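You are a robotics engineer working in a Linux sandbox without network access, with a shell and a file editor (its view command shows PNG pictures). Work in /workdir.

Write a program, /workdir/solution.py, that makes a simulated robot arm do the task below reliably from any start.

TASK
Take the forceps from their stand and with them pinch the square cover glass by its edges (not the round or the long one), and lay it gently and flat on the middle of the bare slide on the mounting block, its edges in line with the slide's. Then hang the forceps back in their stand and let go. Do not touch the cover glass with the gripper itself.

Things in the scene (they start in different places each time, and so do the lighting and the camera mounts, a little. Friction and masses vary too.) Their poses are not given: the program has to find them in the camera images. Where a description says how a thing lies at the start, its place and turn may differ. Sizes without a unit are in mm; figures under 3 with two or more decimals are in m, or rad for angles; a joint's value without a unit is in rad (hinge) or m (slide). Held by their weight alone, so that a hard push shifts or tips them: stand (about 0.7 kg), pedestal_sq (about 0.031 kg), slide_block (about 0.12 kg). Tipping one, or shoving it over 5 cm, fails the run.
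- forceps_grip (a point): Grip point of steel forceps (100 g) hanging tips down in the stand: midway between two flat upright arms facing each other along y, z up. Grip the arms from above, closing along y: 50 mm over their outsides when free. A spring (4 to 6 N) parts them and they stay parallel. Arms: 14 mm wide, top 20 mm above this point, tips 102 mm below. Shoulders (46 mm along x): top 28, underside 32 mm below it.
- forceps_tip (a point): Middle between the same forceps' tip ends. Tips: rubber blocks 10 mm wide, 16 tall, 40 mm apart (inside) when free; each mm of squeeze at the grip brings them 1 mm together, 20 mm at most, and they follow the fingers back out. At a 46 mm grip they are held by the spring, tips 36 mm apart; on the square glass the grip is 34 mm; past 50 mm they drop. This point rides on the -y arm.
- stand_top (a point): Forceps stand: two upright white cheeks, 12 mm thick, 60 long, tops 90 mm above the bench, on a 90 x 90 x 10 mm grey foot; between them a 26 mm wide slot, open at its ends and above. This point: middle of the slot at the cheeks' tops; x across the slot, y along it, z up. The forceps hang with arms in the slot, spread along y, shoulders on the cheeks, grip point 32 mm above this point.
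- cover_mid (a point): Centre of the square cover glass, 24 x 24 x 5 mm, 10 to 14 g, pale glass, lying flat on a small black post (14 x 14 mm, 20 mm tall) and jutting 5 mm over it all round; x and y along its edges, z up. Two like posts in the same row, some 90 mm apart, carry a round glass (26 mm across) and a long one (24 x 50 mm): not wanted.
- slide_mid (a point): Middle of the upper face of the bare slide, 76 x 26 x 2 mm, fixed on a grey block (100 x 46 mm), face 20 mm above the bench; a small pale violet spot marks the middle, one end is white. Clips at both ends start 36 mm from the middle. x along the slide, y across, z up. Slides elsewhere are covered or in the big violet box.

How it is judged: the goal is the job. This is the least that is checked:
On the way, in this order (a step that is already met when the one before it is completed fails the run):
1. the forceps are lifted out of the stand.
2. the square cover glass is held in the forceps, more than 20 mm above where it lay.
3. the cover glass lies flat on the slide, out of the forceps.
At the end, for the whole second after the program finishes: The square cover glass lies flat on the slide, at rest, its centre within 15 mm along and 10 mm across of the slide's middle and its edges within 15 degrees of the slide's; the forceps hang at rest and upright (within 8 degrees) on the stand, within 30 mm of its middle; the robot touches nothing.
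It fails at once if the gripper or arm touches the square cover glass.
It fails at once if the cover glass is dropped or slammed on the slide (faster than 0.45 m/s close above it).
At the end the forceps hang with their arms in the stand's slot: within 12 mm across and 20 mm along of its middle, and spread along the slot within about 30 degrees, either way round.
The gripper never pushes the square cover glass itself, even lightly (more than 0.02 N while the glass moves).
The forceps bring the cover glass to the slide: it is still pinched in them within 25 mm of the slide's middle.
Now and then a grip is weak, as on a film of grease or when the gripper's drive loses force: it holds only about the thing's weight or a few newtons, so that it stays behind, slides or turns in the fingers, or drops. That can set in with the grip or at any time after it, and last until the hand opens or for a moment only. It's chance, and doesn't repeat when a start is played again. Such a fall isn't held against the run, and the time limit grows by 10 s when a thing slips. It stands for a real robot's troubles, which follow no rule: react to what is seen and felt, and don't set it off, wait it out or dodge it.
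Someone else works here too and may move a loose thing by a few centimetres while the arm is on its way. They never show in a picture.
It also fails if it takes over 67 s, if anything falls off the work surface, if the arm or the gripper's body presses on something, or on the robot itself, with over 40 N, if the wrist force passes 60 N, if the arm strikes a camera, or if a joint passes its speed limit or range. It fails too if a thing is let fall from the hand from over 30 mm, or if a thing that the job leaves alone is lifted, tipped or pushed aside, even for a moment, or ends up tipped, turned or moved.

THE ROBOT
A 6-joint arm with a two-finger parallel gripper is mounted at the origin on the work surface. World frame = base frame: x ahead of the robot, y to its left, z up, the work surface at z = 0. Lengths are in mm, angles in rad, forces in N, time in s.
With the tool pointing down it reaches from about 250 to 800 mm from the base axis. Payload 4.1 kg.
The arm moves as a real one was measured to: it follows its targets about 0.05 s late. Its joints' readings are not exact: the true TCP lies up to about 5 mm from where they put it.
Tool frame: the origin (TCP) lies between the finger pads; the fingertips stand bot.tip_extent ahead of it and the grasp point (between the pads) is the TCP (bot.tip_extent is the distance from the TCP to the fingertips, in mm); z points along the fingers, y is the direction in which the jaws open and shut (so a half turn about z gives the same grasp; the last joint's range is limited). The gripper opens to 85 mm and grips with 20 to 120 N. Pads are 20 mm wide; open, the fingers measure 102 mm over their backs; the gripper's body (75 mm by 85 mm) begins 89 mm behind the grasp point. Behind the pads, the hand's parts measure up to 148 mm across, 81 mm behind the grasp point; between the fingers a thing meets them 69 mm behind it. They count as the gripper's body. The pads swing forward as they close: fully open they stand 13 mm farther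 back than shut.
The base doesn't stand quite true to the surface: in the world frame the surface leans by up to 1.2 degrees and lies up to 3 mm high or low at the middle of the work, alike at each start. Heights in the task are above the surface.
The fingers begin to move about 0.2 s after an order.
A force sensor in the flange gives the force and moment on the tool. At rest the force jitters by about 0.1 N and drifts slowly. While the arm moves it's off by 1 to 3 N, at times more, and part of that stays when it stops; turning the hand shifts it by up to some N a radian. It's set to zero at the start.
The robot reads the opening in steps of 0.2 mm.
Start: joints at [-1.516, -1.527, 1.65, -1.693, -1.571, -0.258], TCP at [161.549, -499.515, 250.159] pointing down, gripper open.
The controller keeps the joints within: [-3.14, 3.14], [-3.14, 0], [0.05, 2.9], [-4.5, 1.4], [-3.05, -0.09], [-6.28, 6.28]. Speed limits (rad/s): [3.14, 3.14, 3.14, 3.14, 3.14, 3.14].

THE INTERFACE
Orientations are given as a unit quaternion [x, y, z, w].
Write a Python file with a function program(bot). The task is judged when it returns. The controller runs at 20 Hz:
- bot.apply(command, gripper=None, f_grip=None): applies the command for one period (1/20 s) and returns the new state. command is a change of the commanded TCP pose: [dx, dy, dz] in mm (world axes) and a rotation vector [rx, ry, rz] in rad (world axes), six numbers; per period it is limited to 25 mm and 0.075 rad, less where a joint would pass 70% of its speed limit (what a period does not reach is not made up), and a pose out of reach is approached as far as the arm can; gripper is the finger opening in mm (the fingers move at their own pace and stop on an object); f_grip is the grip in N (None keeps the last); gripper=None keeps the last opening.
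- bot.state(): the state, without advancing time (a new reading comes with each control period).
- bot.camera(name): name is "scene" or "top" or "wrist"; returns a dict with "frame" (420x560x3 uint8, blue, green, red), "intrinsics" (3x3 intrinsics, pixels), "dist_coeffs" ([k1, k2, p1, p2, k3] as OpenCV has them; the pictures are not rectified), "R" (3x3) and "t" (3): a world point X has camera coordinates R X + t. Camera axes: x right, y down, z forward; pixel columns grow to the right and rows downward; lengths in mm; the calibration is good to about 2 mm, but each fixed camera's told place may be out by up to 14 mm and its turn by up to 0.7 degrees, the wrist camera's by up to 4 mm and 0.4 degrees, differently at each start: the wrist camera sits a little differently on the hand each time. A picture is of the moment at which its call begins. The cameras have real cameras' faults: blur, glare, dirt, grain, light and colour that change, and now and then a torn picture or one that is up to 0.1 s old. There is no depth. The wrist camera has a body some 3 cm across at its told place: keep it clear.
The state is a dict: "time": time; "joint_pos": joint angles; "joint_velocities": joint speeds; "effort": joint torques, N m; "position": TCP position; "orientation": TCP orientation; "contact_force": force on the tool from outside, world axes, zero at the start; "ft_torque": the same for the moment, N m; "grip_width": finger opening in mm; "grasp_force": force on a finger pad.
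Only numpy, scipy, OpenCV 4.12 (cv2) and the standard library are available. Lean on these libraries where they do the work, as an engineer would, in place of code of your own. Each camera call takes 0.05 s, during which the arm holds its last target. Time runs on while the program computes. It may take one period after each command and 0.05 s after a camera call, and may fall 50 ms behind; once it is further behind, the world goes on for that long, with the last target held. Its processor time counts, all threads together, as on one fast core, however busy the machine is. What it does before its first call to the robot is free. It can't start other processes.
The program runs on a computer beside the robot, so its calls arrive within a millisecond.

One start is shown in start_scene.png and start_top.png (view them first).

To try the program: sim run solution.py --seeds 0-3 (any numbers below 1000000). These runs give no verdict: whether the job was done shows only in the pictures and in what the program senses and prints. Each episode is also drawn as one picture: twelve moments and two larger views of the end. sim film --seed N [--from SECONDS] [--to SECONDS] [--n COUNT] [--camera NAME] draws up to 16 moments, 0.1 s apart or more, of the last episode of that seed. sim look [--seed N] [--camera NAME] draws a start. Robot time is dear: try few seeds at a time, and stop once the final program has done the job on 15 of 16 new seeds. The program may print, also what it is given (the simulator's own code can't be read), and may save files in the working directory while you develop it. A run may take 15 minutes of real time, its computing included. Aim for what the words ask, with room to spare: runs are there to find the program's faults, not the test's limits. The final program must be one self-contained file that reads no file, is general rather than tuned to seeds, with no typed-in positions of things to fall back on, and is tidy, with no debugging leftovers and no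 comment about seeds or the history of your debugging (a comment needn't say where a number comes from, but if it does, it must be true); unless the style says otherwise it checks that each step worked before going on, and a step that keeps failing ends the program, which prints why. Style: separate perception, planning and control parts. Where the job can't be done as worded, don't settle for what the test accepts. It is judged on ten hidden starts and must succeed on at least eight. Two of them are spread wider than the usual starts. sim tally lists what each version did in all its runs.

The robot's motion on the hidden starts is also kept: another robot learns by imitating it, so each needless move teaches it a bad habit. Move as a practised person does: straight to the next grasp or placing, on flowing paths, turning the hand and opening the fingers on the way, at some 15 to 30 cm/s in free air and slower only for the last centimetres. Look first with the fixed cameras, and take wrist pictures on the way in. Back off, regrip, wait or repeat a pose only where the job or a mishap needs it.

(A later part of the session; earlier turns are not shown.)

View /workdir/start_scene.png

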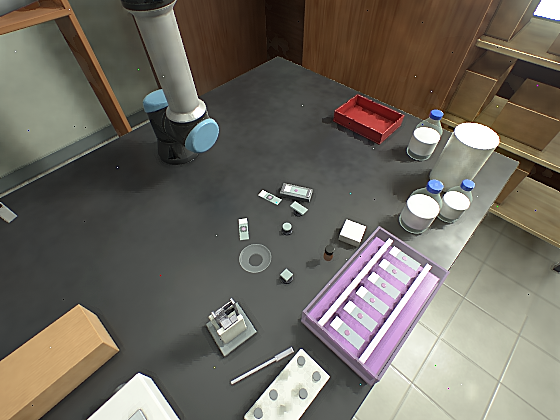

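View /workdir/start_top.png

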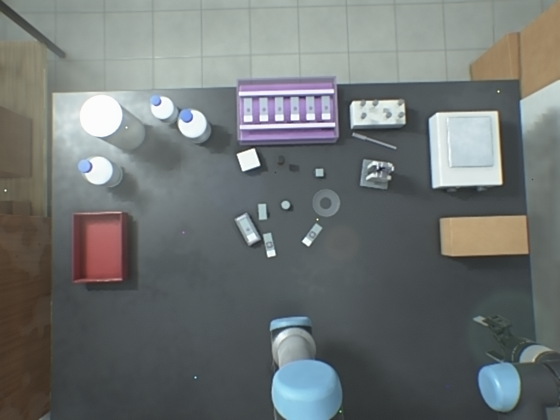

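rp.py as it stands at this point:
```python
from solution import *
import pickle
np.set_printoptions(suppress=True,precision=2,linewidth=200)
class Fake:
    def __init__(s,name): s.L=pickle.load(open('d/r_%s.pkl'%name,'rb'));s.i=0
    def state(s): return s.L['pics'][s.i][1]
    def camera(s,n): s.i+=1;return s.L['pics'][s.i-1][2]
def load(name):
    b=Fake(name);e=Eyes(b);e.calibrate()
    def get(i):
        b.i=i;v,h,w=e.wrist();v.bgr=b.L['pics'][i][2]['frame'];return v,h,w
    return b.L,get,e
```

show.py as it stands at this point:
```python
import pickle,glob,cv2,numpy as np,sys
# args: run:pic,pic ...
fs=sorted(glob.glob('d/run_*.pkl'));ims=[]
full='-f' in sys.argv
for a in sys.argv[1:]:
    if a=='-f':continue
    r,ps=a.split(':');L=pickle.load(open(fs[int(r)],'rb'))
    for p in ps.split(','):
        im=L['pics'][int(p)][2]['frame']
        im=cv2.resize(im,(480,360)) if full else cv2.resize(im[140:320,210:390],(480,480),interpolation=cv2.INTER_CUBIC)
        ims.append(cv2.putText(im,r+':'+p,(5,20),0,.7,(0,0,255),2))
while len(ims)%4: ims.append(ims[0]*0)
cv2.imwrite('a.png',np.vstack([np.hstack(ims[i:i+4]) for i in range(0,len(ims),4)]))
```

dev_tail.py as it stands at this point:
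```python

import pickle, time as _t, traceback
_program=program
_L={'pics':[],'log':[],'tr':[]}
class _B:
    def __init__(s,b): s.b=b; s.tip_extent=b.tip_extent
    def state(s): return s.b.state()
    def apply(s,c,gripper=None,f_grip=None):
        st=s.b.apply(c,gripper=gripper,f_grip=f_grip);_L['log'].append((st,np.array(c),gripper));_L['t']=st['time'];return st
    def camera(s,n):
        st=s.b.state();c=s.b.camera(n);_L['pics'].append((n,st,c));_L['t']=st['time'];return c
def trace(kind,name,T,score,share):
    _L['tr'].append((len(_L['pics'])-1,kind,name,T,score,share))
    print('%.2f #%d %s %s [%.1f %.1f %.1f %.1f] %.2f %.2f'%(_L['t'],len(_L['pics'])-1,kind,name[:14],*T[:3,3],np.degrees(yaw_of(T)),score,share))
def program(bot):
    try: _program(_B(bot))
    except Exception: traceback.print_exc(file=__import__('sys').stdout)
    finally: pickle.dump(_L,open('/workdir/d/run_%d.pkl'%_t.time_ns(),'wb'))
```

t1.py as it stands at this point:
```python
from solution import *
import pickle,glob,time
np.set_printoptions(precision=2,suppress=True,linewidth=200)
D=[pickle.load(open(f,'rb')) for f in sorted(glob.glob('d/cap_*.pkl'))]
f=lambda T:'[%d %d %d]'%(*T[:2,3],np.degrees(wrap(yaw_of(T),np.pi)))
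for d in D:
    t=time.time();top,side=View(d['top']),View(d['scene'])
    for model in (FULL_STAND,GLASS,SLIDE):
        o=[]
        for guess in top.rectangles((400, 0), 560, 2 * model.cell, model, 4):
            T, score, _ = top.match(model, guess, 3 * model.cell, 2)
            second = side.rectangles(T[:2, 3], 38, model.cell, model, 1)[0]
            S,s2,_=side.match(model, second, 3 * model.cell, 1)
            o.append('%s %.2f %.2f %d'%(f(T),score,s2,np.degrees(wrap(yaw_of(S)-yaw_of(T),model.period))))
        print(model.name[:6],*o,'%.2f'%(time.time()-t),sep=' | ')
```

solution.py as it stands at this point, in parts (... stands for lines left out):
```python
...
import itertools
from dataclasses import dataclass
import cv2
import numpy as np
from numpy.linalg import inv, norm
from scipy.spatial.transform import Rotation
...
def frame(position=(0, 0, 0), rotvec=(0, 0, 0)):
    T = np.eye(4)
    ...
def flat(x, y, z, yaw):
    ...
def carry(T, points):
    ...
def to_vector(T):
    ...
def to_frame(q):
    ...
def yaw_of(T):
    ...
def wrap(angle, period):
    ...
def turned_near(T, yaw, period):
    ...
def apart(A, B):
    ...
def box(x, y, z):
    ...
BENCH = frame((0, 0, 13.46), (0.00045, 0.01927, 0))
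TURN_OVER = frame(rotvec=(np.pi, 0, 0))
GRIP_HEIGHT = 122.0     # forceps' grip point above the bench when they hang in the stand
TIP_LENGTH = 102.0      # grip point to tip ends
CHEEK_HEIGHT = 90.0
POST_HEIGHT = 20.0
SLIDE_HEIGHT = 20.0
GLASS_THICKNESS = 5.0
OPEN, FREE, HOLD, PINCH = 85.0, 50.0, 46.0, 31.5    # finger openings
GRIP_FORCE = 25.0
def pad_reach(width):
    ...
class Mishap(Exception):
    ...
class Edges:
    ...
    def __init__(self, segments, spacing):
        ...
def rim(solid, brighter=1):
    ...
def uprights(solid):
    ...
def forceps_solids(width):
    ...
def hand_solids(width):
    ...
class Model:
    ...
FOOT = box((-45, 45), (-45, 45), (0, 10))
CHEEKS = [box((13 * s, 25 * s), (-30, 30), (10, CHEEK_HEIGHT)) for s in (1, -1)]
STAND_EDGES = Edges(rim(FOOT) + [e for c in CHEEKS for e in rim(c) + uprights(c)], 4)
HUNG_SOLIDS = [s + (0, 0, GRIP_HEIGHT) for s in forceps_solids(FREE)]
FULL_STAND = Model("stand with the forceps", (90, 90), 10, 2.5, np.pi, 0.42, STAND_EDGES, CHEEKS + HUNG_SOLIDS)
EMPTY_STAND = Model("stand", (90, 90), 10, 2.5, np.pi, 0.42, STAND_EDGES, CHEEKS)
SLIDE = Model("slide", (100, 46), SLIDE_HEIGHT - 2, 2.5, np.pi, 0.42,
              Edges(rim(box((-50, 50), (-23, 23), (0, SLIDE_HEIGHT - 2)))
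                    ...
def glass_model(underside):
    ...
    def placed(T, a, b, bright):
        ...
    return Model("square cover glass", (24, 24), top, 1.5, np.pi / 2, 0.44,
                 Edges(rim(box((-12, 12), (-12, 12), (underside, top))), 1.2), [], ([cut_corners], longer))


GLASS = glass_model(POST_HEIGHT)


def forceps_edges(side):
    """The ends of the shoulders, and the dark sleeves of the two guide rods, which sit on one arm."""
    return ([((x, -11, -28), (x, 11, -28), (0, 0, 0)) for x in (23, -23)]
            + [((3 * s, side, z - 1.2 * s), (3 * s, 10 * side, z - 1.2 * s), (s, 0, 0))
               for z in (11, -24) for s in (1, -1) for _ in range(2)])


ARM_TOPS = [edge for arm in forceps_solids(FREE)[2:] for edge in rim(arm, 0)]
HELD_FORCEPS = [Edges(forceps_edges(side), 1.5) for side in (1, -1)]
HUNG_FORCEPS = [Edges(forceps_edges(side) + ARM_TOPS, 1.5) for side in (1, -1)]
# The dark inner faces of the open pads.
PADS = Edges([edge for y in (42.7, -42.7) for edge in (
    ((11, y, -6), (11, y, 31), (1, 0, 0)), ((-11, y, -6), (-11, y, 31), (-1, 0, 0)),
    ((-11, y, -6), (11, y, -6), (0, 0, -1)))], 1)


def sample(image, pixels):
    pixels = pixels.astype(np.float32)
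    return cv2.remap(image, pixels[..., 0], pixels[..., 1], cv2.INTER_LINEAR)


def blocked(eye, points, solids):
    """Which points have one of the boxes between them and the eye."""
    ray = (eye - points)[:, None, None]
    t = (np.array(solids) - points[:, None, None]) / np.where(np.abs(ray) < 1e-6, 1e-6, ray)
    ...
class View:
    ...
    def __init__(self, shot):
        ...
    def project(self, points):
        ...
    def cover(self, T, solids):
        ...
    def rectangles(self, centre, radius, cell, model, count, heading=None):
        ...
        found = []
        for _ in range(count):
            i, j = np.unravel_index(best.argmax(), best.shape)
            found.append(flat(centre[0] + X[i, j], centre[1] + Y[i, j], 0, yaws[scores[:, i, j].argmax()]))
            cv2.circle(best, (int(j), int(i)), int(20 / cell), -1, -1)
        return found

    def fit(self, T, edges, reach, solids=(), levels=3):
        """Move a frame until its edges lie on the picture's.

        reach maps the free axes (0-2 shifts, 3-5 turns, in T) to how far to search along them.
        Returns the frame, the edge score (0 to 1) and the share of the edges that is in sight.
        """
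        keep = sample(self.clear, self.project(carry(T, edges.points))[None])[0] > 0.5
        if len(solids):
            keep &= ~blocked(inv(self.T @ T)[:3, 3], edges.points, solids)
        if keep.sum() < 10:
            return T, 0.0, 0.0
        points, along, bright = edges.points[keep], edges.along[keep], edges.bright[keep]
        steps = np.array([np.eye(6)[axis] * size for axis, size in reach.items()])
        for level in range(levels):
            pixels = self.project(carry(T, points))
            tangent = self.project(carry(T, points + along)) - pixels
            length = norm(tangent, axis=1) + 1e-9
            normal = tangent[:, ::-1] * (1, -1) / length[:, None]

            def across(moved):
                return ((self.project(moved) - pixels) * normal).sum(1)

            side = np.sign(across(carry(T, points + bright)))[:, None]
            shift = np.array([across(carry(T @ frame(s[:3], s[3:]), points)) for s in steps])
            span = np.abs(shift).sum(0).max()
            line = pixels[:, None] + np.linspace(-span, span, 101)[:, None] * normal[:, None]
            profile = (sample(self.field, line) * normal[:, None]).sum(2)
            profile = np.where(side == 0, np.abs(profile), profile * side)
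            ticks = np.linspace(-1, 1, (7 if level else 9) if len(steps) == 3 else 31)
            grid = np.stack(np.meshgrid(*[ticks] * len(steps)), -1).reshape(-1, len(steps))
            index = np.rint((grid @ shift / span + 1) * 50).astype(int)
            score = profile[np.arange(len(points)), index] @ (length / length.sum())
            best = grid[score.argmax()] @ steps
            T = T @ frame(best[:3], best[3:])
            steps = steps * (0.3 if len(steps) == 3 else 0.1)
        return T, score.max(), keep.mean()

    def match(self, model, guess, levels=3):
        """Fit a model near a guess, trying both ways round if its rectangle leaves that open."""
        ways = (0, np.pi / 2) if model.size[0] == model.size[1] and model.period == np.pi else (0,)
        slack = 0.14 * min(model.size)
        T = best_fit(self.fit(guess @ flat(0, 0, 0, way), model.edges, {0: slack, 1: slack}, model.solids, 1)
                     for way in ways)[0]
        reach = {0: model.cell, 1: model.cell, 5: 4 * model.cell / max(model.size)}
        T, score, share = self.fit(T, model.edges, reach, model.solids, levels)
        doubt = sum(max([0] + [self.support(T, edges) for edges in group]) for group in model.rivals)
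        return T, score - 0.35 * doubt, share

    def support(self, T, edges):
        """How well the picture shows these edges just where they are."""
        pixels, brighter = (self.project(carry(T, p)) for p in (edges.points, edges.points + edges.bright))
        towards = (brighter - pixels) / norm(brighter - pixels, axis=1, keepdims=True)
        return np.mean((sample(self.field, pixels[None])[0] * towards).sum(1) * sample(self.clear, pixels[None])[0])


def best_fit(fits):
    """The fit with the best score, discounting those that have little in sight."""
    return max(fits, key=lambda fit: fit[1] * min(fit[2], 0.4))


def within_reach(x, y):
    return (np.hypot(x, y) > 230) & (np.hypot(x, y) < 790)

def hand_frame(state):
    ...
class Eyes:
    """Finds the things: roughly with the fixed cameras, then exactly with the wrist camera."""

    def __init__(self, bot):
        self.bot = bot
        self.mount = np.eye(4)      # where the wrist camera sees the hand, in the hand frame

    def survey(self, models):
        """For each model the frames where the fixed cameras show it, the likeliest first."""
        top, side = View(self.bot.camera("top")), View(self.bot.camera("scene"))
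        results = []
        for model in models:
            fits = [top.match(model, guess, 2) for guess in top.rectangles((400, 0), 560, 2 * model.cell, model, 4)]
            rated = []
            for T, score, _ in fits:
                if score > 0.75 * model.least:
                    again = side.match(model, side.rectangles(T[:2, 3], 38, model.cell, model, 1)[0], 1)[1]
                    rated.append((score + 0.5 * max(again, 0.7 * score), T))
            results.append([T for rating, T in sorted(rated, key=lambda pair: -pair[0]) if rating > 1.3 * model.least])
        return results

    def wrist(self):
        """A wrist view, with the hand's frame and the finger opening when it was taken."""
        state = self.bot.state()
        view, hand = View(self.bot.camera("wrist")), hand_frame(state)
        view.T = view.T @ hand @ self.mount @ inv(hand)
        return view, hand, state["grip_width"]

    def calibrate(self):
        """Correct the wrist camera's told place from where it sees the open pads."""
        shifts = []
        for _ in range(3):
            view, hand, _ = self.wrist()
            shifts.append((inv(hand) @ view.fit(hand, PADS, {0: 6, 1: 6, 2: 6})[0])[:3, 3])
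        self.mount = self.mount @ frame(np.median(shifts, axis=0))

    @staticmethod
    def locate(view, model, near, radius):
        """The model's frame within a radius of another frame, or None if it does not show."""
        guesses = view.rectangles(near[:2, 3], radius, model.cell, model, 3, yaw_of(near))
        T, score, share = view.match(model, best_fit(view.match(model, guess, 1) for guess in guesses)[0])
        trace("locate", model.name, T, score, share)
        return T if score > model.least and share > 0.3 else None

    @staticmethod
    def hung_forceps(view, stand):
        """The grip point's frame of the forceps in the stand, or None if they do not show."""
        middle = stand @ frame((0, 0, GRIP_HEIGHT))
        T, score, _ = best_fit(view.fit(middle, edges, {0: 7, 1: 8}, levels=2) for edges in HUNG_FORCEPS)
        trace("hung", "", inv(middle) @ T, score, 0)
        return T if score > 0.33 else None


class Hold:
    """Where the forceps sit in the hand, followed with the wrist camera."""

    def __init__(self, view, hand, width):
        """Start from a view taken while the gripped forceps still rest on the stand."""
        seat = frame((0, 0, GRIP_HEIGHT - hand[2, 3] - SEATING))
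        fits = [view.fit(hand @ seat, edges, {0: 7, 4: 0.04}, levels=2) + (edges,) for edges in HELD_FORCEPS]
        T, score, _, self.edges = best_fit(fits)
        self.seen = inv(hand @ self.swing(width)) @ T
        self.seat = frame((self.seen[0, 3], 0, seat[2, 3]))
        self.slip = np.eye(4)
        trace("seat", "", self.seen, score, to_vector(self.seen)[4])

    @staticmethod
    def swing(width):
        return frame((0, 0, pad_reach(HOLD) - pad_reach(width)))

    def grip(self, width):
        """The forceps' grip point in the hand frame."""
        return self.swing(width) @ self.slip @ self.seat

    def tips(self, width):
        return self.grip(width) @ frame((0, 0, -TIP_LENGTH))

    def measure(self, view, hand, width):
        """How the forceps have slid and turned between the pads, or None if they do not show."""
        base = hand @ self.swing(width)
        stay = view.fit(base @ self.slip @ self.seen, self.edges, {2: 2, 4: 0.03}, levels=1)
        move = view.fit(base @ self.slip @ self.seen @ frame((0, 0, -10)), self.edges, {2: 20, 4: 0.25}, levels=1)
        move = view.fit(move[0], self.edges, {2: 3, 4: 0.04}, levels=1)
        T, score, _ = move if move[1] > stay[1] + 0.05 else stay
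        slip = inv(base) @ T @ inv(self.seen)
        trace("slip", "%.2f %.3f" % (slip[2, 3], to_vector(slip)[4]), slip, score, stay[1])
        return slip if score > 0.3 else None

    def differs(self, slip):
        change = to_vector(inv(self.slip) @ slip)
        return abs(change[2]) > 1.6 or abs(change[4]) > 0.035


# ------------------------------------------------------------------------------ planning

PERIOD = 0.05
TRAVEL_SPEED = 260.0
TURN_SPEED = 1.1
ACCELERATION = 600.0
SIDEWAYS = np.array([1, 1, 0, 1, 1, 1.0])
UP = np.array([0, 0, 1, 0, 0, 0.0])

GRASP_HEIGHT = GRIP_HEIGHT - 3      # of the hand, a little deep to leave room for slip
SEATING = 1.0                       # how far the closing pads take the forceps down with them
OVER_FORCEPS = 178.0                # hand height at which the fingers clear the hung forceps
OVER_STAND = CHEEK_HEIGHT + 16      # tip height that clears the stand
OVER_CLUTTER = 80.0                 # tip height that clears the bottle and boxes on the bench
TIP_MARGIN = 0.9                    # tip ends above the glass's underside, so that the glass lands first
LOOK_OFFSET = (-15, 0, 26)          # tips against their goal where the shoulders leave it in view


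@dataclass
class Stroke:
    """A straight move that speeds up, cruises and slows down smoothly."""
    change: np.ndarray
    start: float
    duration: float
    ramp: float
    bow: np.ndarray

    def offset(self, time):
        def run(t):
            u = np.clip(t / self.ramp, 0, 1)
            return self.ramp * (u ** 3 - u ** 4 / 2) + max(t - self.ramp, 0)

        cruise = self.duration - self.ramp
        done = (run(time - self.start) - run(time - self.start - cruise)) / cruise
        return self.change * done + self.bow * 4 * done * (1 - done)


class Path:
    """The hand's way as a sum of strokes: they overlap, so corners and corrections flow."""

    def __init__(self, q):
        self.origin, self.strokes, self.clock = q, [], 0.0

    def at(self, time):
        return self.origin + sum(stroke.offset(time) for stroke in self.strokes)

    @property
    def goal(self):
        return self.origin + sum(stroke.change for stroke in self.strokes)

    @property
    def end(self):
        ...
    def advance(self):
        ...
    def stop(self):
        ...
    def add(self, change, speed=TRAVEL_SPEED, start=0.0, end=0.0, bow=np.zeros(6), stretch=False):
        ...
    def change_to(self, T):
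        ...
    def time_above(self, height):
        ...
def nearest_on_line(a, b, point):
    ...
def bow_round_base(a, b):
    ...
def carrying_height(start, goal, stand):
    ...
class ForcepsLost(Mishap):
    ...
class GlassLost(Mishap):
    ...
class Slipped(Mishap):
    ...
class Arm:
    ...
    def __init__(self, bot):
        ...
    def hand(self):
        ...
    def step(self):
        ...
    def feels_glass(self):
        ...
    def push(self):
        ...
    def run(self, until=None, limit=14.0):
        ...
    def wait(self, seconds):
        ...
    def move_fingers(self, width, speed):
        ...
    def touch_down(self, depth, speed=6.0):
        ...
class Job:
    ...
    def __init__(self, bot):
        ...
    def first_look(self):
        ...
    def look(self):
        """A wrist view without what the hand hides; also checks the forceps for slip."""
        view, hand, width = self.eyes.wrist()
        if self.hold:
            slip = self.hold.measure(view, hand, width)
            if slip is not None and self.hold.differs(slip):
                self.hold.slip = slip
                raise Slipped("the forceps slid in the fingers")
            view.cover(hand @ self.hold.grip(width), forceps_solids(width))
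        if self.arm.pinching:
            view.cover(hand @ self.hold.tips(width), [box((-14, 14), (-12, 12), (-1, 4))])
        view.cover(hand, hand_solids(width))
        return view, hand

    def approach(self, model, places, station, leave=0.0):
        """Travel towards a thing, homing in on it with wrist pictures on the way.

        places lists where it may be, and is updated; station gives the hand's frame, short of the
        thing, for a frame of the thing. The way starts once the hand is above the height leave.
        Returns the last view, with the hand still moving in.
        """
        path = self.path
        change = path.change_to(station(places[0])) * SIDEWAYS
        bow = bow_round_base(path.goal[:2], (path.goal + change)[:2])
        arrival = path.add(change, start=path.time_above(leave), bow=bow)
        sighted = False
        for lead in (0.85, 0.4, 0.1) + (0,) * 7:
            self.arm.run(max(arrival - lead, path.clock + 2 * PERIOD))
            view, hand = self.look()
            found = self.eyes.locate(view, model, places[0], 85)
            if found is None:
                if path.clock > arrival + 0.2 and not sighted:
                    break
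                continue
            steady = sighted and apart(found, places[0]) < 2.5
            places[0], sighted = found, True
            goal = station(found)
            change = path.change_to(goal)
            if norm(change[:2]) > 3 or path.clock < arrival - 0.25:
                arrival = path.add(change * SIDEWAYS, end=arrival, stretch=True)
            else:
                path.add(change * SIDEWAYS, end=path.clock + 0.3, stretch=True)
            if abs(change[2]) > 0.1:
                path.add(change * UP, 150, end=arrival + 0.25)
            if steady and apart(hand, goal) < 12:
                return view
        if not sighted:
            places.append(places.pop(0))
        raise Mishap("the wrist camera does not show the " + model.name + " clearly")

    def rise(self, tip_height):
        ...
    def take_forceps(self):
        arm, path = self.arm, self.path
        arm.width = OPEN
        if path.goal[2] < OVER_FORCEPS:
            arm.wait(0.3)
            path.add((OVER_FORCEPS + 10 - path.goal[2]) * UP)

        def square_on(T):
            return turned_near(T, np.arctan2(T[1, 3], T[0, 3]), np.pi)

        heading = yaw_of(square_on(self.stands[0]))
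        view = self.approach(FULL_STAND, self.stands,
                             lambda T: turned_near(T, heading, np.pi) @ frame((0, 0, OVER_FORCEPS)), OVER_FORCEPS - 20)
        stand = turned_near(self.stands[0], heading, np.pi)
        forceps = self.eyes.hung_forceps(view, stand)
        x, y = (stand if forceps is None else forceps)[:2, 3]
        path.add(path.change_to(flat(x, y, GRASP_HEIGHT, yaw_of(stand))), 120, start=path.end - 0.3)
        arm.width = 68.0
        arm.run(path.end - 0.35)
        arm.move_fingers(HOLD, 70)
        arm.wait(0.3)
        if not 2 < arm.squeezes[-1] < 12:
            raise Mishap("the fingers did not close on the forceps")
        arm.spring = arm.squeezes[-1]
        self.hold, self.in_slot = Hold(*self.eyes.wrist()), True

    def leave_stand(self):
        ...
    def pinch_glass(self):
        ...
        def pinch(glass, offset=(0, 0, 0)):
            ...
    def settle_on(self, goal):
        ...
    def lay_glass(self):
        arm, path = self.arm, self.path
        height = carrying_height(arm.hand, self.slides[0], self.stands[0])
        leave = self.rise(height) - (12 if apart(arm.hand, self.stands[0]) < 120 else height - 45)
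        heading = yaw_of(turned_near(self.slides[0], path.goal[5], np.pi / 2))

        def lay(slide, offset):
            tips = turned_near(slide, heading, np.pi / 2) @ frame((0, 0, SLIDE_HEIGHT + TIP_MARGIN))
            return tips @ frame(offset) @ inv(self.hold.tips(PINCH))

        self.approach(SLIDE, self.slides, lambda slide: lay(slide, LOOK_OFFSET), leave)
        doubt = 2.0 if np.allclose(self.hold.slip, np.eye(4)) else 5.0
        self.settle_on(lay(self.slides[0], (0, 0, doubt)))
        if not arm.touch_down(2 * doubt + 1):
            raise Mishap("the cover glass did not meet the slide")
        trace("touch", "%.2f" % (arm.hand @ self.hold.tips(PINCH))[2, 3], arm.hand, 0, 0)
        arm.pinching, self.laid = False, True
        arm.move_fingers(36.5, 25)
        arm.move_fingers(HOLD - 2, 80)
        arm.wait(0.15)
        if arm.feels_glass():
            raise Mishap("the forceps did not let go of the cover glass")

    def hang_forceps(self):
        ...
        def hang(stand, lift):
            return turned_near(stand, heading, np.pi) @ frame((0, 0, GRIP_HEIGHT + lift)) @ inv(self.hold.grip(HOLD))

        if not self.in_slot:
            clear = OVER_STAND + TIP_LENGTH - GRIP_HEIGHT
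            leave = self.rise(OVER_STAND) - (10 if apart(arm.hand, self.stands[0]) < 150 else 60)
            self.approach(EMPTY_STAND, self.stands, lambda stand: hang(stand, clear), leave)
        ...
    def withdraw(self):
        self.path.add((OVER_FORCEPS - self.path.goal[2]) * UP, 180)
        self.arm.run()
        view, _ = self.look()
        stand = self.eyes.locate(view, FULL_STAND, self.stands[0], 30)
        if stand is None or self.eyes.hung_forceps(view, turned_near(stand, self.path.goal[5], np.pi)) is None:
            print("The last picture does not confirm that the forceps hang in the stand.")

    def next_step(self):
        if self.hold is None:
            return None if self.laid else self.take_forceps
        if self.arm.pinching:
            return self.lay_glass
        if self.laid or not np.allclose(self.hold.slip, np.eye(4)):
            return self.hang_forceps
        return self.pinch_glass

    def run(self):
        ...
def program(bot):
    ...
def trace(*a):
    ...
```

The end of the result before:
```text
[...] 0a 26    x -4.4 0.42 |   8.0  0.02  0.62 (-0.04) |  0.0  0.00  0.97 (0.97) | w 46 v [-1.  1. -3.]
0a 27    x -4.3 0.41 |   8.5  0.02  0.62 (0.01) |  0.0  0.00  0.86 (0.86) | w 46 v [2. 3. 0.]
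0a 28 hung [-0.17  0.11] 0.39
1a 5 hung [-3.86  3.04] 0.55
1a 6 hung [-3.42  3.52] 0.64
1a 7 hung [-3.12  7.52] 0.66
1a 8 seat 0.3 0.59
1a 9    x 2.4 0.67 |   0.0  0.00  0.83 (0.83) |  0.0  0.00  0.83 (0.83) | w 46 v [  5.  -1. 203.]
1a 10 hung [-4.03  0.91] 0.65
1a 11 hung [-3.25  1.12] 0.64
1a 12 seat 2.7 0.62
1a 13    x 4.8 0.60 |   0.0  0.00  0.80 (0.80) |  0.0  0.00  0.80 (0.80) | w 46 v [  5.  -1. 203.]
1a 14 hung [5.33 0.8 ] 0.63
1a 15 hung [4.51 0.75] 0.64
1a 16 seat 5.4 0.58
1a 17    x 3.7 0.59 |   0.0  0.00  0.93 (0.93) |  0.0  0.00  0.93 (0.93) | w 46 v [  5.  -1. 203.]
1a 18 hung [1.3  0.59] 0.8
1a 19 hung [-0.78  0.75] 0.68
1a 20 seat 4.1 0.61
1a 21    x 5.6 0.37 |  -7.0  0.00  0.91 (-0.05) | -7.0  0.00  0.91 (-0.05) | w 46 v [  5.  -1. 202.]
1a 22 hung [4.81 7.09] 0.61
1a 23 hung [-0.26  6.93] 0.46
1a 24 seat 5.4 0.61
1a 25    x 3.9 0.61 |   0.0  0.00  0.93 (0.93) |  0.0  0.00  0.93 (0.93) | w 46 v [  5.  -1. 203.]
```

```bash
cd /workdir; cat > t6.py <<'E'
from rp import *
for name in ('0a','1a'):
  L,get,e=load(name)
  for i,(n,st,c) in enumerate(L['pics']):
    if n=='wrist':
        v=View(c);print(name,i,round(st['time'],3),(inv(hand_frame(st))@inv(v.T))[:3,3])
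E
python3 t6.py; python3 show.py 0a:12,20,21,23 1a:20,21,24,25
```

View /workdir/a.png

```text
0a 0 0.0 [ 66.84  13.61 169.65]
0a 1 0.05 [ 66.84  13.61 169.65]
0a 2 0.1 [ 66.84  13.61 169.65]
0a 5 3.5 [ 66.84  13.6  169.65]
0a 6 4.0 [ 66.84  13.61 169.64]
0a 7 4.35 [ 66.84  13.61 169.65]
0a 8 5.45 [ 66.84  13.61 169.65]
0a 9 5.95 [ 66.84  13.61 169.65]
0a 10 7.3 [ 66.84  13.6  169.64]
0a 11 7.8 [ 66.84  13.61 169.65]
0a 12 8.15 [ 66.85  13.61 169.65]
0a 13 8.65 [ 66.85  13.61 169.65]
0a 14 9.25 [ 66.84  13.61 169.65]
0a 15 9.95 [ 66.84  13.61 169.65]
0a 16 10.4 [ 66.84  13.61 169.64]
0a 17 10.9 [ 66.84  13.61 169.65]
0a 18 11.25 [ 66.84  13.6  169.65]
0a 19 11.55 [ 66.84  13.61 169.65]
0a 20 14.4 [ 68.98   6.22 169.64]
0a 21 14.65 [ 66.84  13.61 169.64]
0a 22 14.9 [ 66.85  13.61 169.65]
0a 23 15.4 [ 66.85  13.61 169.65]
0a 24 15.75 [ 66.84  13.6  169.65]
0a 25 18.3 [ 66.84  13.6  169.65]
0a 26 18.45 [ 66.85  13.61 169.65]
0a 27 18.6 [ 66.84  13.6  169.65]
0a 28 23.9 [ 66.84  13.61 169.65]
1a 0 0.0 [ 66.84  13.61 169.65]
1a 1 0.05 [ 66.84  13.61 169.65]
1a 2 0.1 [ 66.84  13.61 169.65]
1a 5 1.867 [ 66.84  13.6  169.65]
1a 6 2.367 [ 66.84  13.6  169.65]
1a 7 2.717 [ 60.86  11.12 179.4 ]
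1a 8 3.817 [ 66.85  13.6  169.65]
1a 9 4.317 [ 66.84  13.6  169.65]
1a 10 6.367 [ 66.84  13.61 169.65]
1a 11 6.667 [ 66.84  13.61 169.65]
1a 12 8.067 [ 66.85  13.61 169.65]
1a 13 8.567 [ 66.84  13.6  169.65]
1a 14 10.517 [ 66.88  13.6  169.15]
1a 15 10.667 [ 66.97  13.6  167.01]
1a 16 11.967 [ 66.84  13.6  169.64]
1a 17 12.467 [ 66.84  13.6  169.64]
1a 18 14.217 [ 66.85  13.6  169.65]
1a 19 14.617 [ 66.85  13.6  169.65]
1a 20 16.017 [ 66.84  13.6  169.65]
1a 21 16.517 [ 66.84  13.6  162.89]
1a 22 18.417 [ 66.87  13.6  169.23]
1a 23 18.567 [ 66.84  13.61 169.64]
1a 24 19.817 [ 66.85  13.6  169.64]
1a 25 20.317 [ 66.84  13.6  169.65]
```

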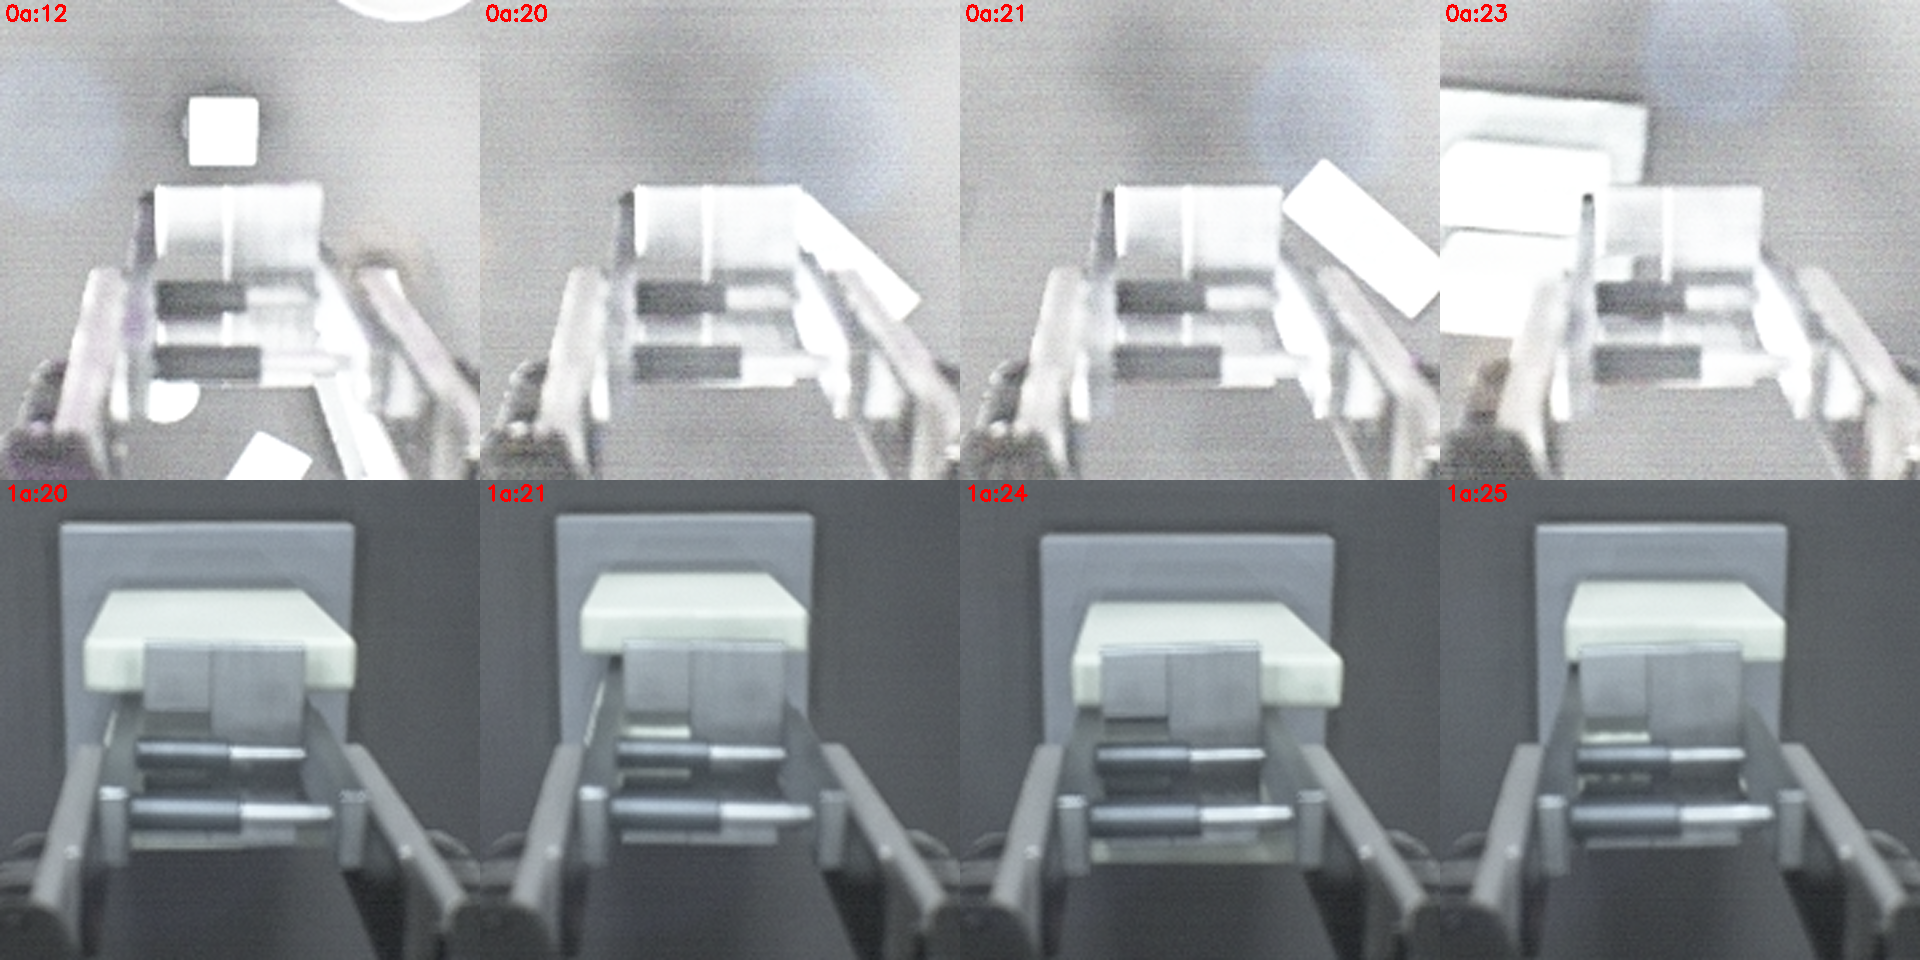

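```bash
cd /workdir; python3 - <<'E'
s=open('solution.py').read()
def rep(a,b,n=1):
    global s
    assert a in s,a
    s=s.replace(a,b) if n==0 else s.replace(a,b,n)
def cut(a,b,new):
    global s
    i=s.index(a);j=s.index(b,i);s=s[:i]+new+s[j:]
cut('\n\ndef forceps_edges','# The dark inner','')
cut('    def fit(','    def support','''    def fit(self, T, edges, reach, solids=(), levels=3):
        """Move a frame until its edges lie on the picture's.

        reach maps the free axes to how far to search along them: 0-2 shift and 3-5 turn the frame,
        and SWELL widens what is bright, in pixels, as glare does.
        Returns the frame, the edge score (0 to 1) and the share of the edges that is in sight.
        """
        keep = sample(self.clear, self.project(carry(T, edges.points))[None])[0] > 0.5
        if len(solids):
            keep &= ~blocked(inv(self.T @ T)[:3, 3], edges.points, solids)
        if keep.sum() < 10:
            return T, 0.0, 0.0
        points, along, bright = edges.points[keep], edges.along[keep], edges.bright[keep]
        steps = np.array([np.eye(7)[axis] * size for axis, size in reach.items()])
        count = {1: 61, 2: 27, 3: 9, 4: 5}[len(steps)]
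        grid = np.stack(np.meshgrid(*[np.linspace(-1, 1, count)] * len(steps)), -1).reshape(-1, len(steps))
        swell = 0.0
        for _ in range(levels):
            pixels = self.project(carry(T, points))
            tangent = self.project(carry(T, points + along)) - pixels
            length = norm(tangent, axis=1) + 1e-9
            normal = tangent[:, ::-1] * (1, -1) / length[:, None]

            def across(moved):
                return ((self.project(moved) - pixels) * normal).sum(1)

            side = np.sign(across(carry(T, points + bright)))
            shift = np.array([across(carry(T @ frame(s[:3], s[3:6]), points)) - side * s[SWELL] for s in steps])
            span = np.abs(shift).sum(0).max()
            offsets = np.linspace(-span, span, 101) - (side * swell)[:, None]
            profile = (sample(self.field, pixels[:, None] + offsets[..., None] * normal[:, None]) * normal[:, None]).sum(2)
            profile = np.where(side[:, None] == 0, np.abs(profile), profile * side[:, None])
            index = np.rint((grid @ shift / span + 1) * 50).astype(int)
            score = profile[np.arange(len(points)), index] @ (length / length.sum())
            best = grid[score.argmax()] @ steps
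            T, swell = T @ frame(best[:3], best[3:6]), np.clip(swell + best[SWELL], -0.4, 1.4)
            steps = steps * 2.2 / (count - 1)
        return T, score.max(), keep.mean()

    def match(self, model, guess, levels=4, heading=None):
        """Fit a model near a guess.

        The stand's square foot leaves open which way its slot runs, so both ways are tried;
        the one that agrees with an earlier heading is favoured.
        """
        ways = (0, np.pi / 2) if model.size[0] == model.size[1] and model.period == np.pi else (0,)
        slack = 0.14 * min(model.size)
        fits = []
        for way in ways:
            T, score, share = self.fit(guess @ flat(0, 0, 0, way), model.edges, {0: slack, 1: slack}, model.solids, 1)
            agrees = heading is not None and abs(wrap(yaw_of(T) - heading, np.pi)) < np.pi / 4
            fits.append((T, score + 0.15 * agrees, share))
        reach = {0: 0.8 * model.cell, 1: 0.8 * model.cell, 5: 3.5 * model.cell / max(model.size), SWELL: 0.8}
        T, score, share = self.fit(best_fit(fits)[0], model.edges, reach, model.solids, levels)
        doubt = sum(max([0] + [self.support(T, edges) for edges in group]) for group in model.rivals)
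        return T, score - 0.35 * doubt, share

''')
rep("def sample(","SWELL = 6\n\n\ndef sample(")
rep("((-11, y, -6), (11, y, -6), (0, 0, -1)))], 1)\n\n\n","((-11, y, -6), (11, y, -6), (0, 0, -1)))], 1)\n")
rep("# where the wrist camera sees the hand, in the hand frame","")
cut("        self.mount = np.eye(4)","    def survey",'''        self.told = self.mounted = None     # hand frame to wrist camera frame: as told, and as it is

''')
cut("    def wrist(self)","# ------------------------------------------------------------------------------ planning",'''    def calibrate(self):
        """With the arm at rest, correct the wrist camera's told place from where it sees the open pads."""
        hand = hand_frame(self.bot.state())
        views = [View(self.bot.camera("wrist")) for _ in range(3)]
        self.told = views[0].T @ hand
        rough = [view.fit(hand, PADS, {0: 6, 1: 6, 2: 5}, levels=1)[0] for view in views]
        fine = [view.fit(T, PADS, {0: 1.5, 1: 1.5, 2: 2.5, SWELL: 0.8})[0] for view, T in zip(views, rough)]
        self.mounted = self.told @ frame(np.median([(inv(hand) @ T)[:3, 3] for T in fine], axis=0))
        trace("mount", "", inv(self.told) @ self.mounted, 0, 0)

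    def wrist(self):
        """A wrist view, the hand's frame at the moment it shows, and the finger opening."""
        width = self.bot.state()["grip_width"]
        view = View(self.bot.camera("wrist"))
        hand = inv(view.T) @ self.told
        view.T = self.mounted @ inv(hand)
        return view, hand, width

    @staticmethod
    def locate(view, model, near, radius):
        """The model's frame within a radius of another frame, or None if it does not show."""
        heading = yaw_of(near)
        guesses = view.rectangles(near[:2, 3], radius, model.cell, model, 3, heading)
        rough = best_fit(view.match(model, guess, 1, heading) for guess in guesses)[0]
        T, score, share = view.match(model, rough, 4, heading)
        trace("locate", model.name, T, score, share)
        return T if score > model.least and share > 0.3 else None


class Hold:
    """Where the forceps sit in the hand, followed with the wrist camera.

    Polished steel looks different in every light, so slip is found by comparing the forceps
    with how they looked in the first and in the latest picture of this grip.
    """

    def __init__(self, view, hand, width):
        """Start from a view taken while the gripped forceps still rest on the stand."""
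        self.height = GRIP_HEIGHT - hand[2, 3] - SEATING
        self.slip = np.eye(4)
        self.offsets = []
        self.measure_offset(view, hand, width)
        self.pattern = self.seat
        self.first = self.latest = self.looks(view, [hand @ self.swing(width) @ self.pattern], width)[0]

    @staticmethod
    def swing(width):
        return frame((0, 0, pad_reach(HOLD) - pad_reach(width)))

    @property
    def seat(self):
        return frame((np.median(self.offsets), 0, self.height))

    @property
    def slipped(self):
        return not np.allclose(self.slip, np.eye(4))

    def grip(self, width):
        """The forceps' grip point in the hand frame."""
        return self.swing(width) @ self.slip @ self.seat

    def tips(self, width):
        return self.grip(width) @ frame((0, 0, -TIP_LENGTH))

    def measure_offset(self, view, hand, width):
        """Note how far across the pads the forceps sit, from the ends of their shoulders and arms."""
        ends = [((x, -11, -28), (x, 11, -28), (0, 0, 0)) for x in (23, -23)]
        ends += [((x, s * (width / 2 - 5), 20), (x, s * width / 2, 20), (0, 0, 0)) for x in (7, -7) for s in (1, -1)] * 2
        middle = hand @ self.swing(width) @ frame((0, 0, self.height))
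        self.offsets.append((inv(middle) @ view.fit(middle, Edges(ends, 1), {0: 6.5}, levels=1)[0])[0, 3])

    @staticmethod
    def looks(view, frames, width):
        """For each frame of the forceps, the edge pattern across their shoulders, rods and arm tops."""
        strips = [(np.arange(7, 26, 0.5), -28, 5), (np.arange(-25, -21, 0.5), -28, 5), (np.arange(-5, 5.1, 0.5), 11, 6),
                  (np.arange(-5, 5.1, 0.5), -25, 6), (np.arange(-9, 9.1), 20, width / 2 - 2.5)]
        points = np.array([(x, s * y, z) for xs, z, y in strips for s in (1, -1) for x in xs])
        frames = np.array(frames)
        pixels = view.project(points @ frames[:, :3, :3].transpose(0, 2, 1) + frames[:, None, :3, 3])
        pattern = sample(cv2.blur(view.field[..., 1], (7, 1)), pixels)
        return pattern / (norm(pattern, axis=1, keepdims=True) + 1e-6)

    def likeness(self, patterns):
        return patterns @ (0.3 * self.first + 0.7 * self.latest)

    def update(self, view, hand, width):
        """Check the forceps' place in a view. Returns whether they have slid or turned."""
        base = hand @ self.swing(width)
        here = self.looks(view, [base @ self.slip @ self.pattern], width)[0]
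        slips = self.slip @ SLIPS
        patterns = self.looks(view, base @ slips @ self.pattern, width)
        scores = self.likeness(patterns)
        best = scores.argmax()
        change = to_vector(SLIPS[best])
        moved = (scores[best] > max(0.45, self.likeness(here) + 0.12)
                 and (abs(change[2]) > 1.3 or abs(change[4]) > 0.035))
        trace("slip", "%.1f %.2f x%.1f" % (change[2], change[4], self.seat[0, 3]), slips[best], scores[best], self.likeness(here))
        if moved:
            self.slip, self.latest = slips[best], patterns[best]
        elif self.likeness(here) > 0.3:
            self.latest = here
            if not self.slipped:
                self.measure_offset(view, hand, width)
        return moved


# The slides along the fingers and the turns between the pads that Hold looks for.
SLIPS = np.array([frame((0, 0, z), (0, turn, 0)) for z in np.arange(-30, 10, 0.75)
                  for turn in (-0.2, -0.15, -0.1, -0.06, -0.03, 0, 0.03, 0.06, 0.1, 0.15, 0.2)])


''')
cut("            slip = self.hold.measure","            view.cover(hand @ self.hold.grip",'''            if self.hold.update(view, hand, width):
                raise Slipped("the forceps slid in the fingers")
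''')
rep("np.allclose(self.hold.slip, np.eye(4)) else","not self.hold.slipped else",0)
rep("not np.allclose(self.hold.slip, np.eye(4))","self.hold.slipped")
cut("        view = self.approach(FULL_STAND","        arm.run(path.end - 0.35)",'''
        def grasp(stand, height):
            return turned_near(stand, heading, np.pi) @ frame((0, 0, height))

        self.approach(FULL_STAND, self.stands, lambda stand: grasp(stand, OVER_FORCEPS), OVER_FORCEPS - 20)
        path.add(path.change_to(grasp(self.stands[0], GRASP_HEIGHT)), 120, start=path.end - 0.3)
        arm.run(path.end - 0.45)
        self.eyes.locate(self.look()[0], FULL_STAND, self.stands[0], 60)
        arm.width = 64.0
''')
rep("arm.run(path.end - 0.35)","arm.run(path.end - 0.25)")
cut("        view, _ = self.look()\n        stand = self","\n    def next_step","")
rep("(0.85, 0.4, 0.1) + (0,) * 7","(0.8, 0.22) + (0,) * 8")
open('solution.py','w').write(s)
E
cat > t7.py <<'E'
from rp import *
import solution,sys,time
def tr(kind,name,T,score,share): print('  %s %s [%.1f %.1f %.1f %.1f] %.2f %.2f'%(kind,name[:18],*T[:3,3],np.degrees(yaw_of(T)),score,share),end='')
solution.trace=tr
for name in sys.argv[1:]:
  L,get,e=load(name);hold=None;last=-1
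  for i,kind,nm,T,sc,sh in L['tr']:
    if kind not in('seat','slip','locate'): continue
    if i!=last: print('\n',name,i,end='');t=time.time();v,h,w=get(i);last=i;held=False
    if kind=='seat': hold=Hold(v,h,w)
    if kind=='slip': hold.update(v,h,w);v.cover(h@hold.grip(w),forceps_solids(w))
    if kind=='locate':
        v.cover(h,hand_solids(w));m=[m for m in (FULL_STAND,EMPTY_STAND,GLASS,SLIDE) if m.name==nm][0]
        e.locate(v,m,flat(T[0,3],T[1,3],0,yaw_of(h)),85);print(' t=%.3f'%(time.time()-t),end='')
E
python3 t7.py 0a 1a; sed -i 's/3 \* model.cell, //; s/model, guess, 2/model, guess, 2/' t1.py; python3 t1.py | cut -c1-150
```

```text
  mount  [-1.5 -1.5 -0.7 -0.0] 0.00 0.00
 0a 5  locate stand with the for [428.0 308.4 0.0 154.3] 0.62 0.57 t=0.052
 0a 6  locate stand with the for [428.0 308.4 0.0 154.7] 0.56 0.62 t=0.057
 0a 7  locate stand with the for [428.0 308.6 0.0 154.7] 0.64 0.53 t=0.055
 0a 8
 0a 9  slip 0.0 0.00 x0.4 [0.0 0.0 0.0 0.0] 0.90 0.90
 0a 10  slip -0.8 0.00 x0.0 [0.0 0.0 -0.8 0.0] 0.62 0.62  locate square cover glass [598.0 -59.3 0.0 -3.7] 0.68 1.00 t=0.040
 0a 11  slip 0.0 0.00 x0.4 [0.0 0.0 0.0 0.0] 0.80 0.80  locate square cover glass [597.5 -60.9 0.0 -6.3] 0.83 1.00 t=0.042
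 0a 12  slip 0.0 0.00 x0.7 [0.0 0.0 0.0 0.0] 0.82 0.82  locate square cover glass [597.1 -61.2 0.0 -3.9] 0.93 1.00 t=0.040
 0a 13  slip 0.0 0.00 x0.9 [0.0 0.0 0.0 0.0] 0.79 0.79  locate square cover glass [597.3 -61.4 0.0 -4.4] 0.92 1.00 t=0.040
 0a 14  slip 0.0 0.00 x0.9 [0.0 0.0 0.0 0.0] 0.78 0.78
 0a 15  slip 0.0 0.00 x0.9 [0.0 0.0 0.0 0.0] 0.46 0.46
 0a 16  slip 0.0 0.00 x0.9 [0.0 0.0 0.0 0.0] 0.78 0.78  locate slide [497.0 -83.9 0.0 -8.1] 0.16 0.08 t=0.032
 0a 17  slip -0.8 0.00 x0.9 [0.0 0.0 -0.8 0.0] 0.67 0.67  locate slide [448.3 -70.3 0.0 168.7] 0.42 0.12 t=0.033
 0a 18  slip 0.0 0.00 x0.9 [0.0 0.0 0.0 0.0] 0.71 0.71  locate slide [480.1 -121.5 0.0 15.3] 0.76 0.54 t=0.043
 0a 19  slip 0.0 0.00 x0.9 [0.0 0.0 0.0 0.0] 0.79 0.79  locate slide [480.1 -121.5 0.0 15.4] 0.73 0.62 t=0.041
 0a 20  slip -0.8 0.00 x0.8 [0.0 0.0 -0.8 0.0] 0.41 0.40
 0a 21  slip 0.0 0.00 x0.9 [0.0 0.0 0.0 0.0] 0.87 0.87
 0a 22  slip 0.0 0.00 x0.8 [0.0 0.0 0.0 0.0] 0.89 0.89  locate stand [427.4 307.4 0.0 155.2] 0.57 0.77 t=0.070
 0a 23  slip 0.0 0.00 x0.9 [0.0 0.0 0.0 0.0] 0.85 0.85  locate stand [427.8 308.3 0.0 155.2] 0.65 0.44 t=0.061
 0a 24  slip 0.0 0.00 x0.9 [0.0 0.0 0.0 0.0] 0.77 0.77  locate stand [427.9 308.4 0.0 154.7] 0.49 0.44 t=0.061
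 0a 25  slip 8.2 0.00 x0.9 [0.0 0.0 8.2 0.0] 0.65 -0.05
 0a 26  slip 0.0 0.00 x0.9 [0.0 0.0 8.2 0.0] 0.87 0.87  locate stand [427.4 306.0 0.0 154.7] 0.68 0.50 t=0.054
 0a 27  slip 0.8 0.00 x0.9 [0.0 0.0 9.0 0.0] 0.78 0.78  locate stand [427.4 305.6 0.0 154.7] 0.68 0.48 t=0.054
 0a 28  locate stand with the for [430.1 305.4 0.0 154.7] 0.63 0.51 t=0.058  mount  [-1.0 1.8 -0.4 0.0] 0.00 0.00
 1a 5  locate stand with the for [494.7 -200.6 0.0 22.9] 0.80 0.63 t=0.064
 1a 6  locate stand with the for [495.3 -200.6 0.0 23.0] 0.81 0.62 t=0.062
 1a 7  locate stand with the for [495.4 -200.7 0.0 23.0] 0.76 0.50 t=0.056
 1a 8
 1a 9  slip 0.0 0.00 x0.7 [0.0 0.0 0.0 0.0] 0.79 0.79
 1a 10  locate stand with the for [495.3 -200.7 0.0 22.9] 0.71 0.44 t=0.058
 1a 11  locate stand with the for [495.3 -201.0 0.0 23.7] 0.71 0.47 t=0.059
 1a 12
 1a 13  slip 0.0 0.00 x2.8 [0.0 0.0 0.0 0.0] 0.77 0.77
 1a 14  locate stand with the for [495.7 -200.6 0.0 22.9] 0.64 0.51 t=0.058
 1a 15  locate stand with the for [495.7 -200.4 0.0 23.0] 0.65 0.51 t=0.053
 1a 16
 1a 17  slip 0.0 0.00 x3.9 [0.0 0.0 0.0 0.0] 0.90 0.90
 1a 18  locate stand with the for [496.5 -200.0 0.0 23.0] 0.69 0.46 t=0.058
 1a 19  locate stand with the for [496.1 -200.1 0.0 23.0] 0.70 0.48 t=0.060
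 1a 20
 1a 21  slip 0.0 0.00 x5.6 [0.0 0.0 0.0 0.0] 0.90 0.90
 1a 22  locate stand with the for [495.6 -200.6 0.0 23.0] 0.61 0.52 t=0.056
 1a 23  locate stand with the for [495.6 -200.6 0.0 23.0] 0.58 0.52 t=0.057
 1a 24
 1a 25  slip 0.0 0.00 x5.4 [0.0 0.0 0.0 0.0] 0.92 0.92stand  | [435 310 -24] 0.62 0.57 0 | [435 -545 -88] 0.33 0.23 88 | [476 -89 18] 0.32 0.31 85 | [406 -545 88] 0.28 0.26 1 | 0.18
square | [603 -56 -3] 0.58 0.54 -2 | [441 -69 54] 0.36 0.25 2 | [402 -42 54] 0.37 0.18 2 | [495 -27 0] 0.44 0.45 -38 | 0.31
slide | [485 -115 14] 0.77 0.72 2 | [456 299 64] 0.41 0.19 6 | [603 127 86] 0.35 0.23 -1 | [432 -520 -1] 0.38 0.26 -88 | 0.49
stand  | [485 -176 22] 0.74 0.62 0 | [427 -521 -90] 0.31 0.31 -89 | [428 -551 -90] 0.30 0.31 -89 | [395 -552 88] 0.30 0.22 -88 | 0.18
square | [618 146 0] 0.53 0.53 0 | [395 388 0] 0.36 0.25 -4 | [396 121 42] 0.33 0.06 12 | [358 89 36] 0.31 0.11 -18 | 0.32
slide | [428 385 -6] 0.75 0.70 0 | [425 -524 0] 0.37 0.35 0 | [653 -123 7] 0.37 0.28 -12 | [627 -477 -1] 0.39 0.22 23 | 0.50
stand  | [504 165 -21] 0.72 0.58 1 | [450 -541 -90] 0.29 0.30 -89 | [413 -544 -90] 0.29 0.30 -89 | [440 -159 -38] 0.31 0.33 4 | 0.19
square | [684 172 18] 0.56 0.56 4 | [389 65 21] 0.35 0.27 -3 | [434 -111 24] 0.38 0.32 -1 | [434 82 21] 0.36 0.25 1 | 0.33
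slide | [421 -176 -31] 0.79 0.83 1 | [442 -552 1] 0.28 0.29 88 | [441 -521 -1] 0.36 0.30 1 | [413 -139 57] 0.31 0.83 -87 | 0.52
stand  | [466 -352 4] 0.74 0.64 1 | [404 -562 -90] 0.30 0.30 0 | [416 284 67] 0.32 0.22 -84 | [767 116 1] 0.36 0.30 -1 | 0.18
square | [582 -27 0] 0.58 0.57 -6 | [637 -93 0] 0.49 0.44 0 | [375 76 21] 0.35 0.24 1 | [381 -85 42] 0.35 0.26 2 | 0.30
slide | [419 302 -23] 0.73 0.68 1 | [489 -351 -86] 0.47 0.29 89 | [464 -324 3] 0.28 0.25 -8 | [439 -353 -87] 0.44 0.26 82 | 0.50
stand  | [374 -286 -11] 0.73 0.64 0 | [430 -537 -88] 0.36 0.31 -1 | [399 -540 87] 0.31 0.27 2 | [445 242 64] 0.32 0.27 79 | 0.18
square | [424 -181 -3] 0.53 0.55 -2 | [428 -66 50] 0.31 0.34 -5 | [410 34 18] 0.29 0.27 0 | [457 50 18] 0.27 0.29 4 | 0.31
slide | [449 258 -31] 0.73 0.69 1 | [704 -288 -3] 0.24 0.17 -1 | [427 -543 -2] 0.32 0.28 2 | [422 -514 0] 0.34 0.29 0 | 0.50
stand  | [602 142 -22] 0.68 0.63 3 | [422 -534 0] 0.35 0.34 0 | [790 -124 0] 0.40 0.39 0 | [389 -535 0] 0.27 0.31 -90 | 0.18
square | [413 33 6] 0.35 0.27 4 | [553 -117 42] 0.57 0.56 2 | [460 41 9] 0.33 0.27 1 | [466 -87 42] 0.35 0.40 2 | 0.31
slide | [518 -179 -23] 0.71 0.79 1 | [393 -538 -1] 0.33 0.37 1 | [617 -491 -1] 0.42 0.43 3 | [590 -517 -87] 0.38 0.44 87 | 0.48
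stand  | [445 294 -5] 0.69 0.48 -2 | [438 -548 -88] 0.30 0.28 -1 | [544 -244 77] 0.36 0.25 1 | [544 -285 -8] 0.26 0.33 -2 | 0.16
square | [412 139 0] 0.53 0.18 38 | [461 -93 36] 0.35 0.37 2 | [461 107 36] 0.34 0.30 -2 | [510 -255 0] 0.32 0.24 -11 | 0.27
slide | [545 -261 -11] 0.79 0.77 0 | [430 -555 2] 0.29 0.27 87 | [470 291 84] 0.38 0.27 -2 | [458 -552 -87] 0.37 0.27 -2 | 0.46
stand  | [393 -205 -12] 0.73 0.63 -1 | [440 -546 -90] 0.32 0.23 -89 | [404 -544 0] 0.30 0.28 -90 | [417 238 -70] 0.31 0.09 2 | 0.18
square | [644 -33 32] 0.58 0.57 1 | [442 -78 29] 0.35 0.38 0 | [380 80 27] 0.33 0.36 -5 | [569 -84 0] 0.47 0.44 0 | 0.31
slide | [416 256 21] 0.66 0.62 0 | [435 -521 0] 0.39 0.31 89 | [413 -523 0] 0.39 0.31 89 | [410 -549 0] 0.27 0.31 89 | 0.50
stand  | [566 -257 14] 0.68 0.63 0 | [448 -536 -88] 0.30 0.31 88 | [411 -533 88] 0.29 0.31 -88 | [512 270 32] 0.27 0.04 -89 | 0.19
square | [665 57 0] 0.56 0.54 0 | [473 -70 42] 0.31 0.30 2 | [552 82 0] 0.41 0.43 -45 | [417 53 29] 0.30 0.27 4 | 0.32
slide | [495 289 27] 0.63 0.72 2 | [420 -511 -2] 0.34 0.32 2 | [441 -512 0] 0.34 0.32 0 | [713 175 29] 0.29 0.26 0 | 0.49
stand  | [483 238 14] 0.70 0.60 2 | [435 -551 -88] 0.31 0.27 88 | [401 -556 -90] 0.30 0.26 -89 | [485 -219 80] 0.32 0.25 1 | 0.18
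square | [539 14 0] 0.55 0.61 -6 | [423 -97 21] 0.35 0.21 1 | [432 49 29] 0.35 0.22 -2 | [474 72 29] 0.36 0.21 0 | 0.32
slide | [485 -236 -7] 0.81 0.75 0 | [426 -529 0] 0.38 0.31 0 | [397 -556 0] 0.30 0.31 0 | [498 243 -61] 0.31 0.31 -15 | 0.49
stand  | [540 240 -18] 0.73 0.59 1 | [432 -538 -90] 0.32 0.30 -89 | [398 -537 0] 0.28 0.30 0 | [561 -147 -60] 0.30 0.22 79 | 0.19
square | [610 -6 50] 0.60 0.58 5 | [569 -93 0] 0.47 0.46 -22 | [457 72 21] 0.33 0.25 1 | [536 50 0] 0.16 0.16 0 | 0.31
slide | [573 -165 22] 0.75 0.78 2 | [713 110 1] 0.34 0.29 4 | [424 -515 0] 0.38 0.29 0 | [401 -543 0] 0.27 0.27 0 | 0.50
stand  | [447 294 -22] 0.67 0.64 0 | [425 -543 -90] 0.27 0.31 -89 | [789 -124 0] 0.42 0.38 0 | [788 123 0] 0.42 0.29 87 | 0.19
square | [467 -17 3] 0.51 0.56 7 | [438 95 39] 0.35 0.31 5 | [396 -123 36] 0.33 0.39 4 | [402 64 39] 0.35 0.31 0 | 0.33
slide | [415 -250 -25] 0.72 0.78 0 | [469 285 66] 0.39 0.31 83 | [482 194 47] 0.39 0.18 -9 | [778 143 0] 0.32 0.25 87 | 0.54
stand  | [518 -214 -15] 0.70 0.67 -1 | [432 -531 -90] 0.38 0.36 -89 | [675 58 0] 0.33 0.21 -87 | [400 -530 88] 0.28 0.31 -88 | 0.21
square | [476 115 36] 0.54 0.42 -2 | [474 -106 47] 0.34 0.31 3 | [395 74 36] 0.33 0.28 -2 | [437 -73 47] 0.30 0.22 -2 | 0.34
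slide | [503 400 -25] 0.75 0.68 0 | [428 -505 -1] 0.38 0.32 1 | [495 -207 72] 0.38 0.27 -4 | [406 -505 -1] 0.38 0.32 1 | 0.55
stand  | [583 -89 -12] 0.74 0.67 1 | [446 -535 -90] 0.31 0.32 -89 | [408 -532 88] 0.28 0.32 -88 | [541 259 -32] 0.25 0.29 86 | 0.18
square | [544 128 0] 0.47 0.52 -11 | [502 258 54] 0.40 0.23 -4 | [441 -48 54] 0.30 0.34 -4 | [422 92 32] 0.30 0.25 1 | 0.31
slide | [528 240 -34] 0.69 0.71 0 | [560 -87 78] 0.39 0.29 -12 | [438 -513 1] 0.36 0.27 -1 | [420 -513 -1] 0.34 0.31 1 | 0.50
```

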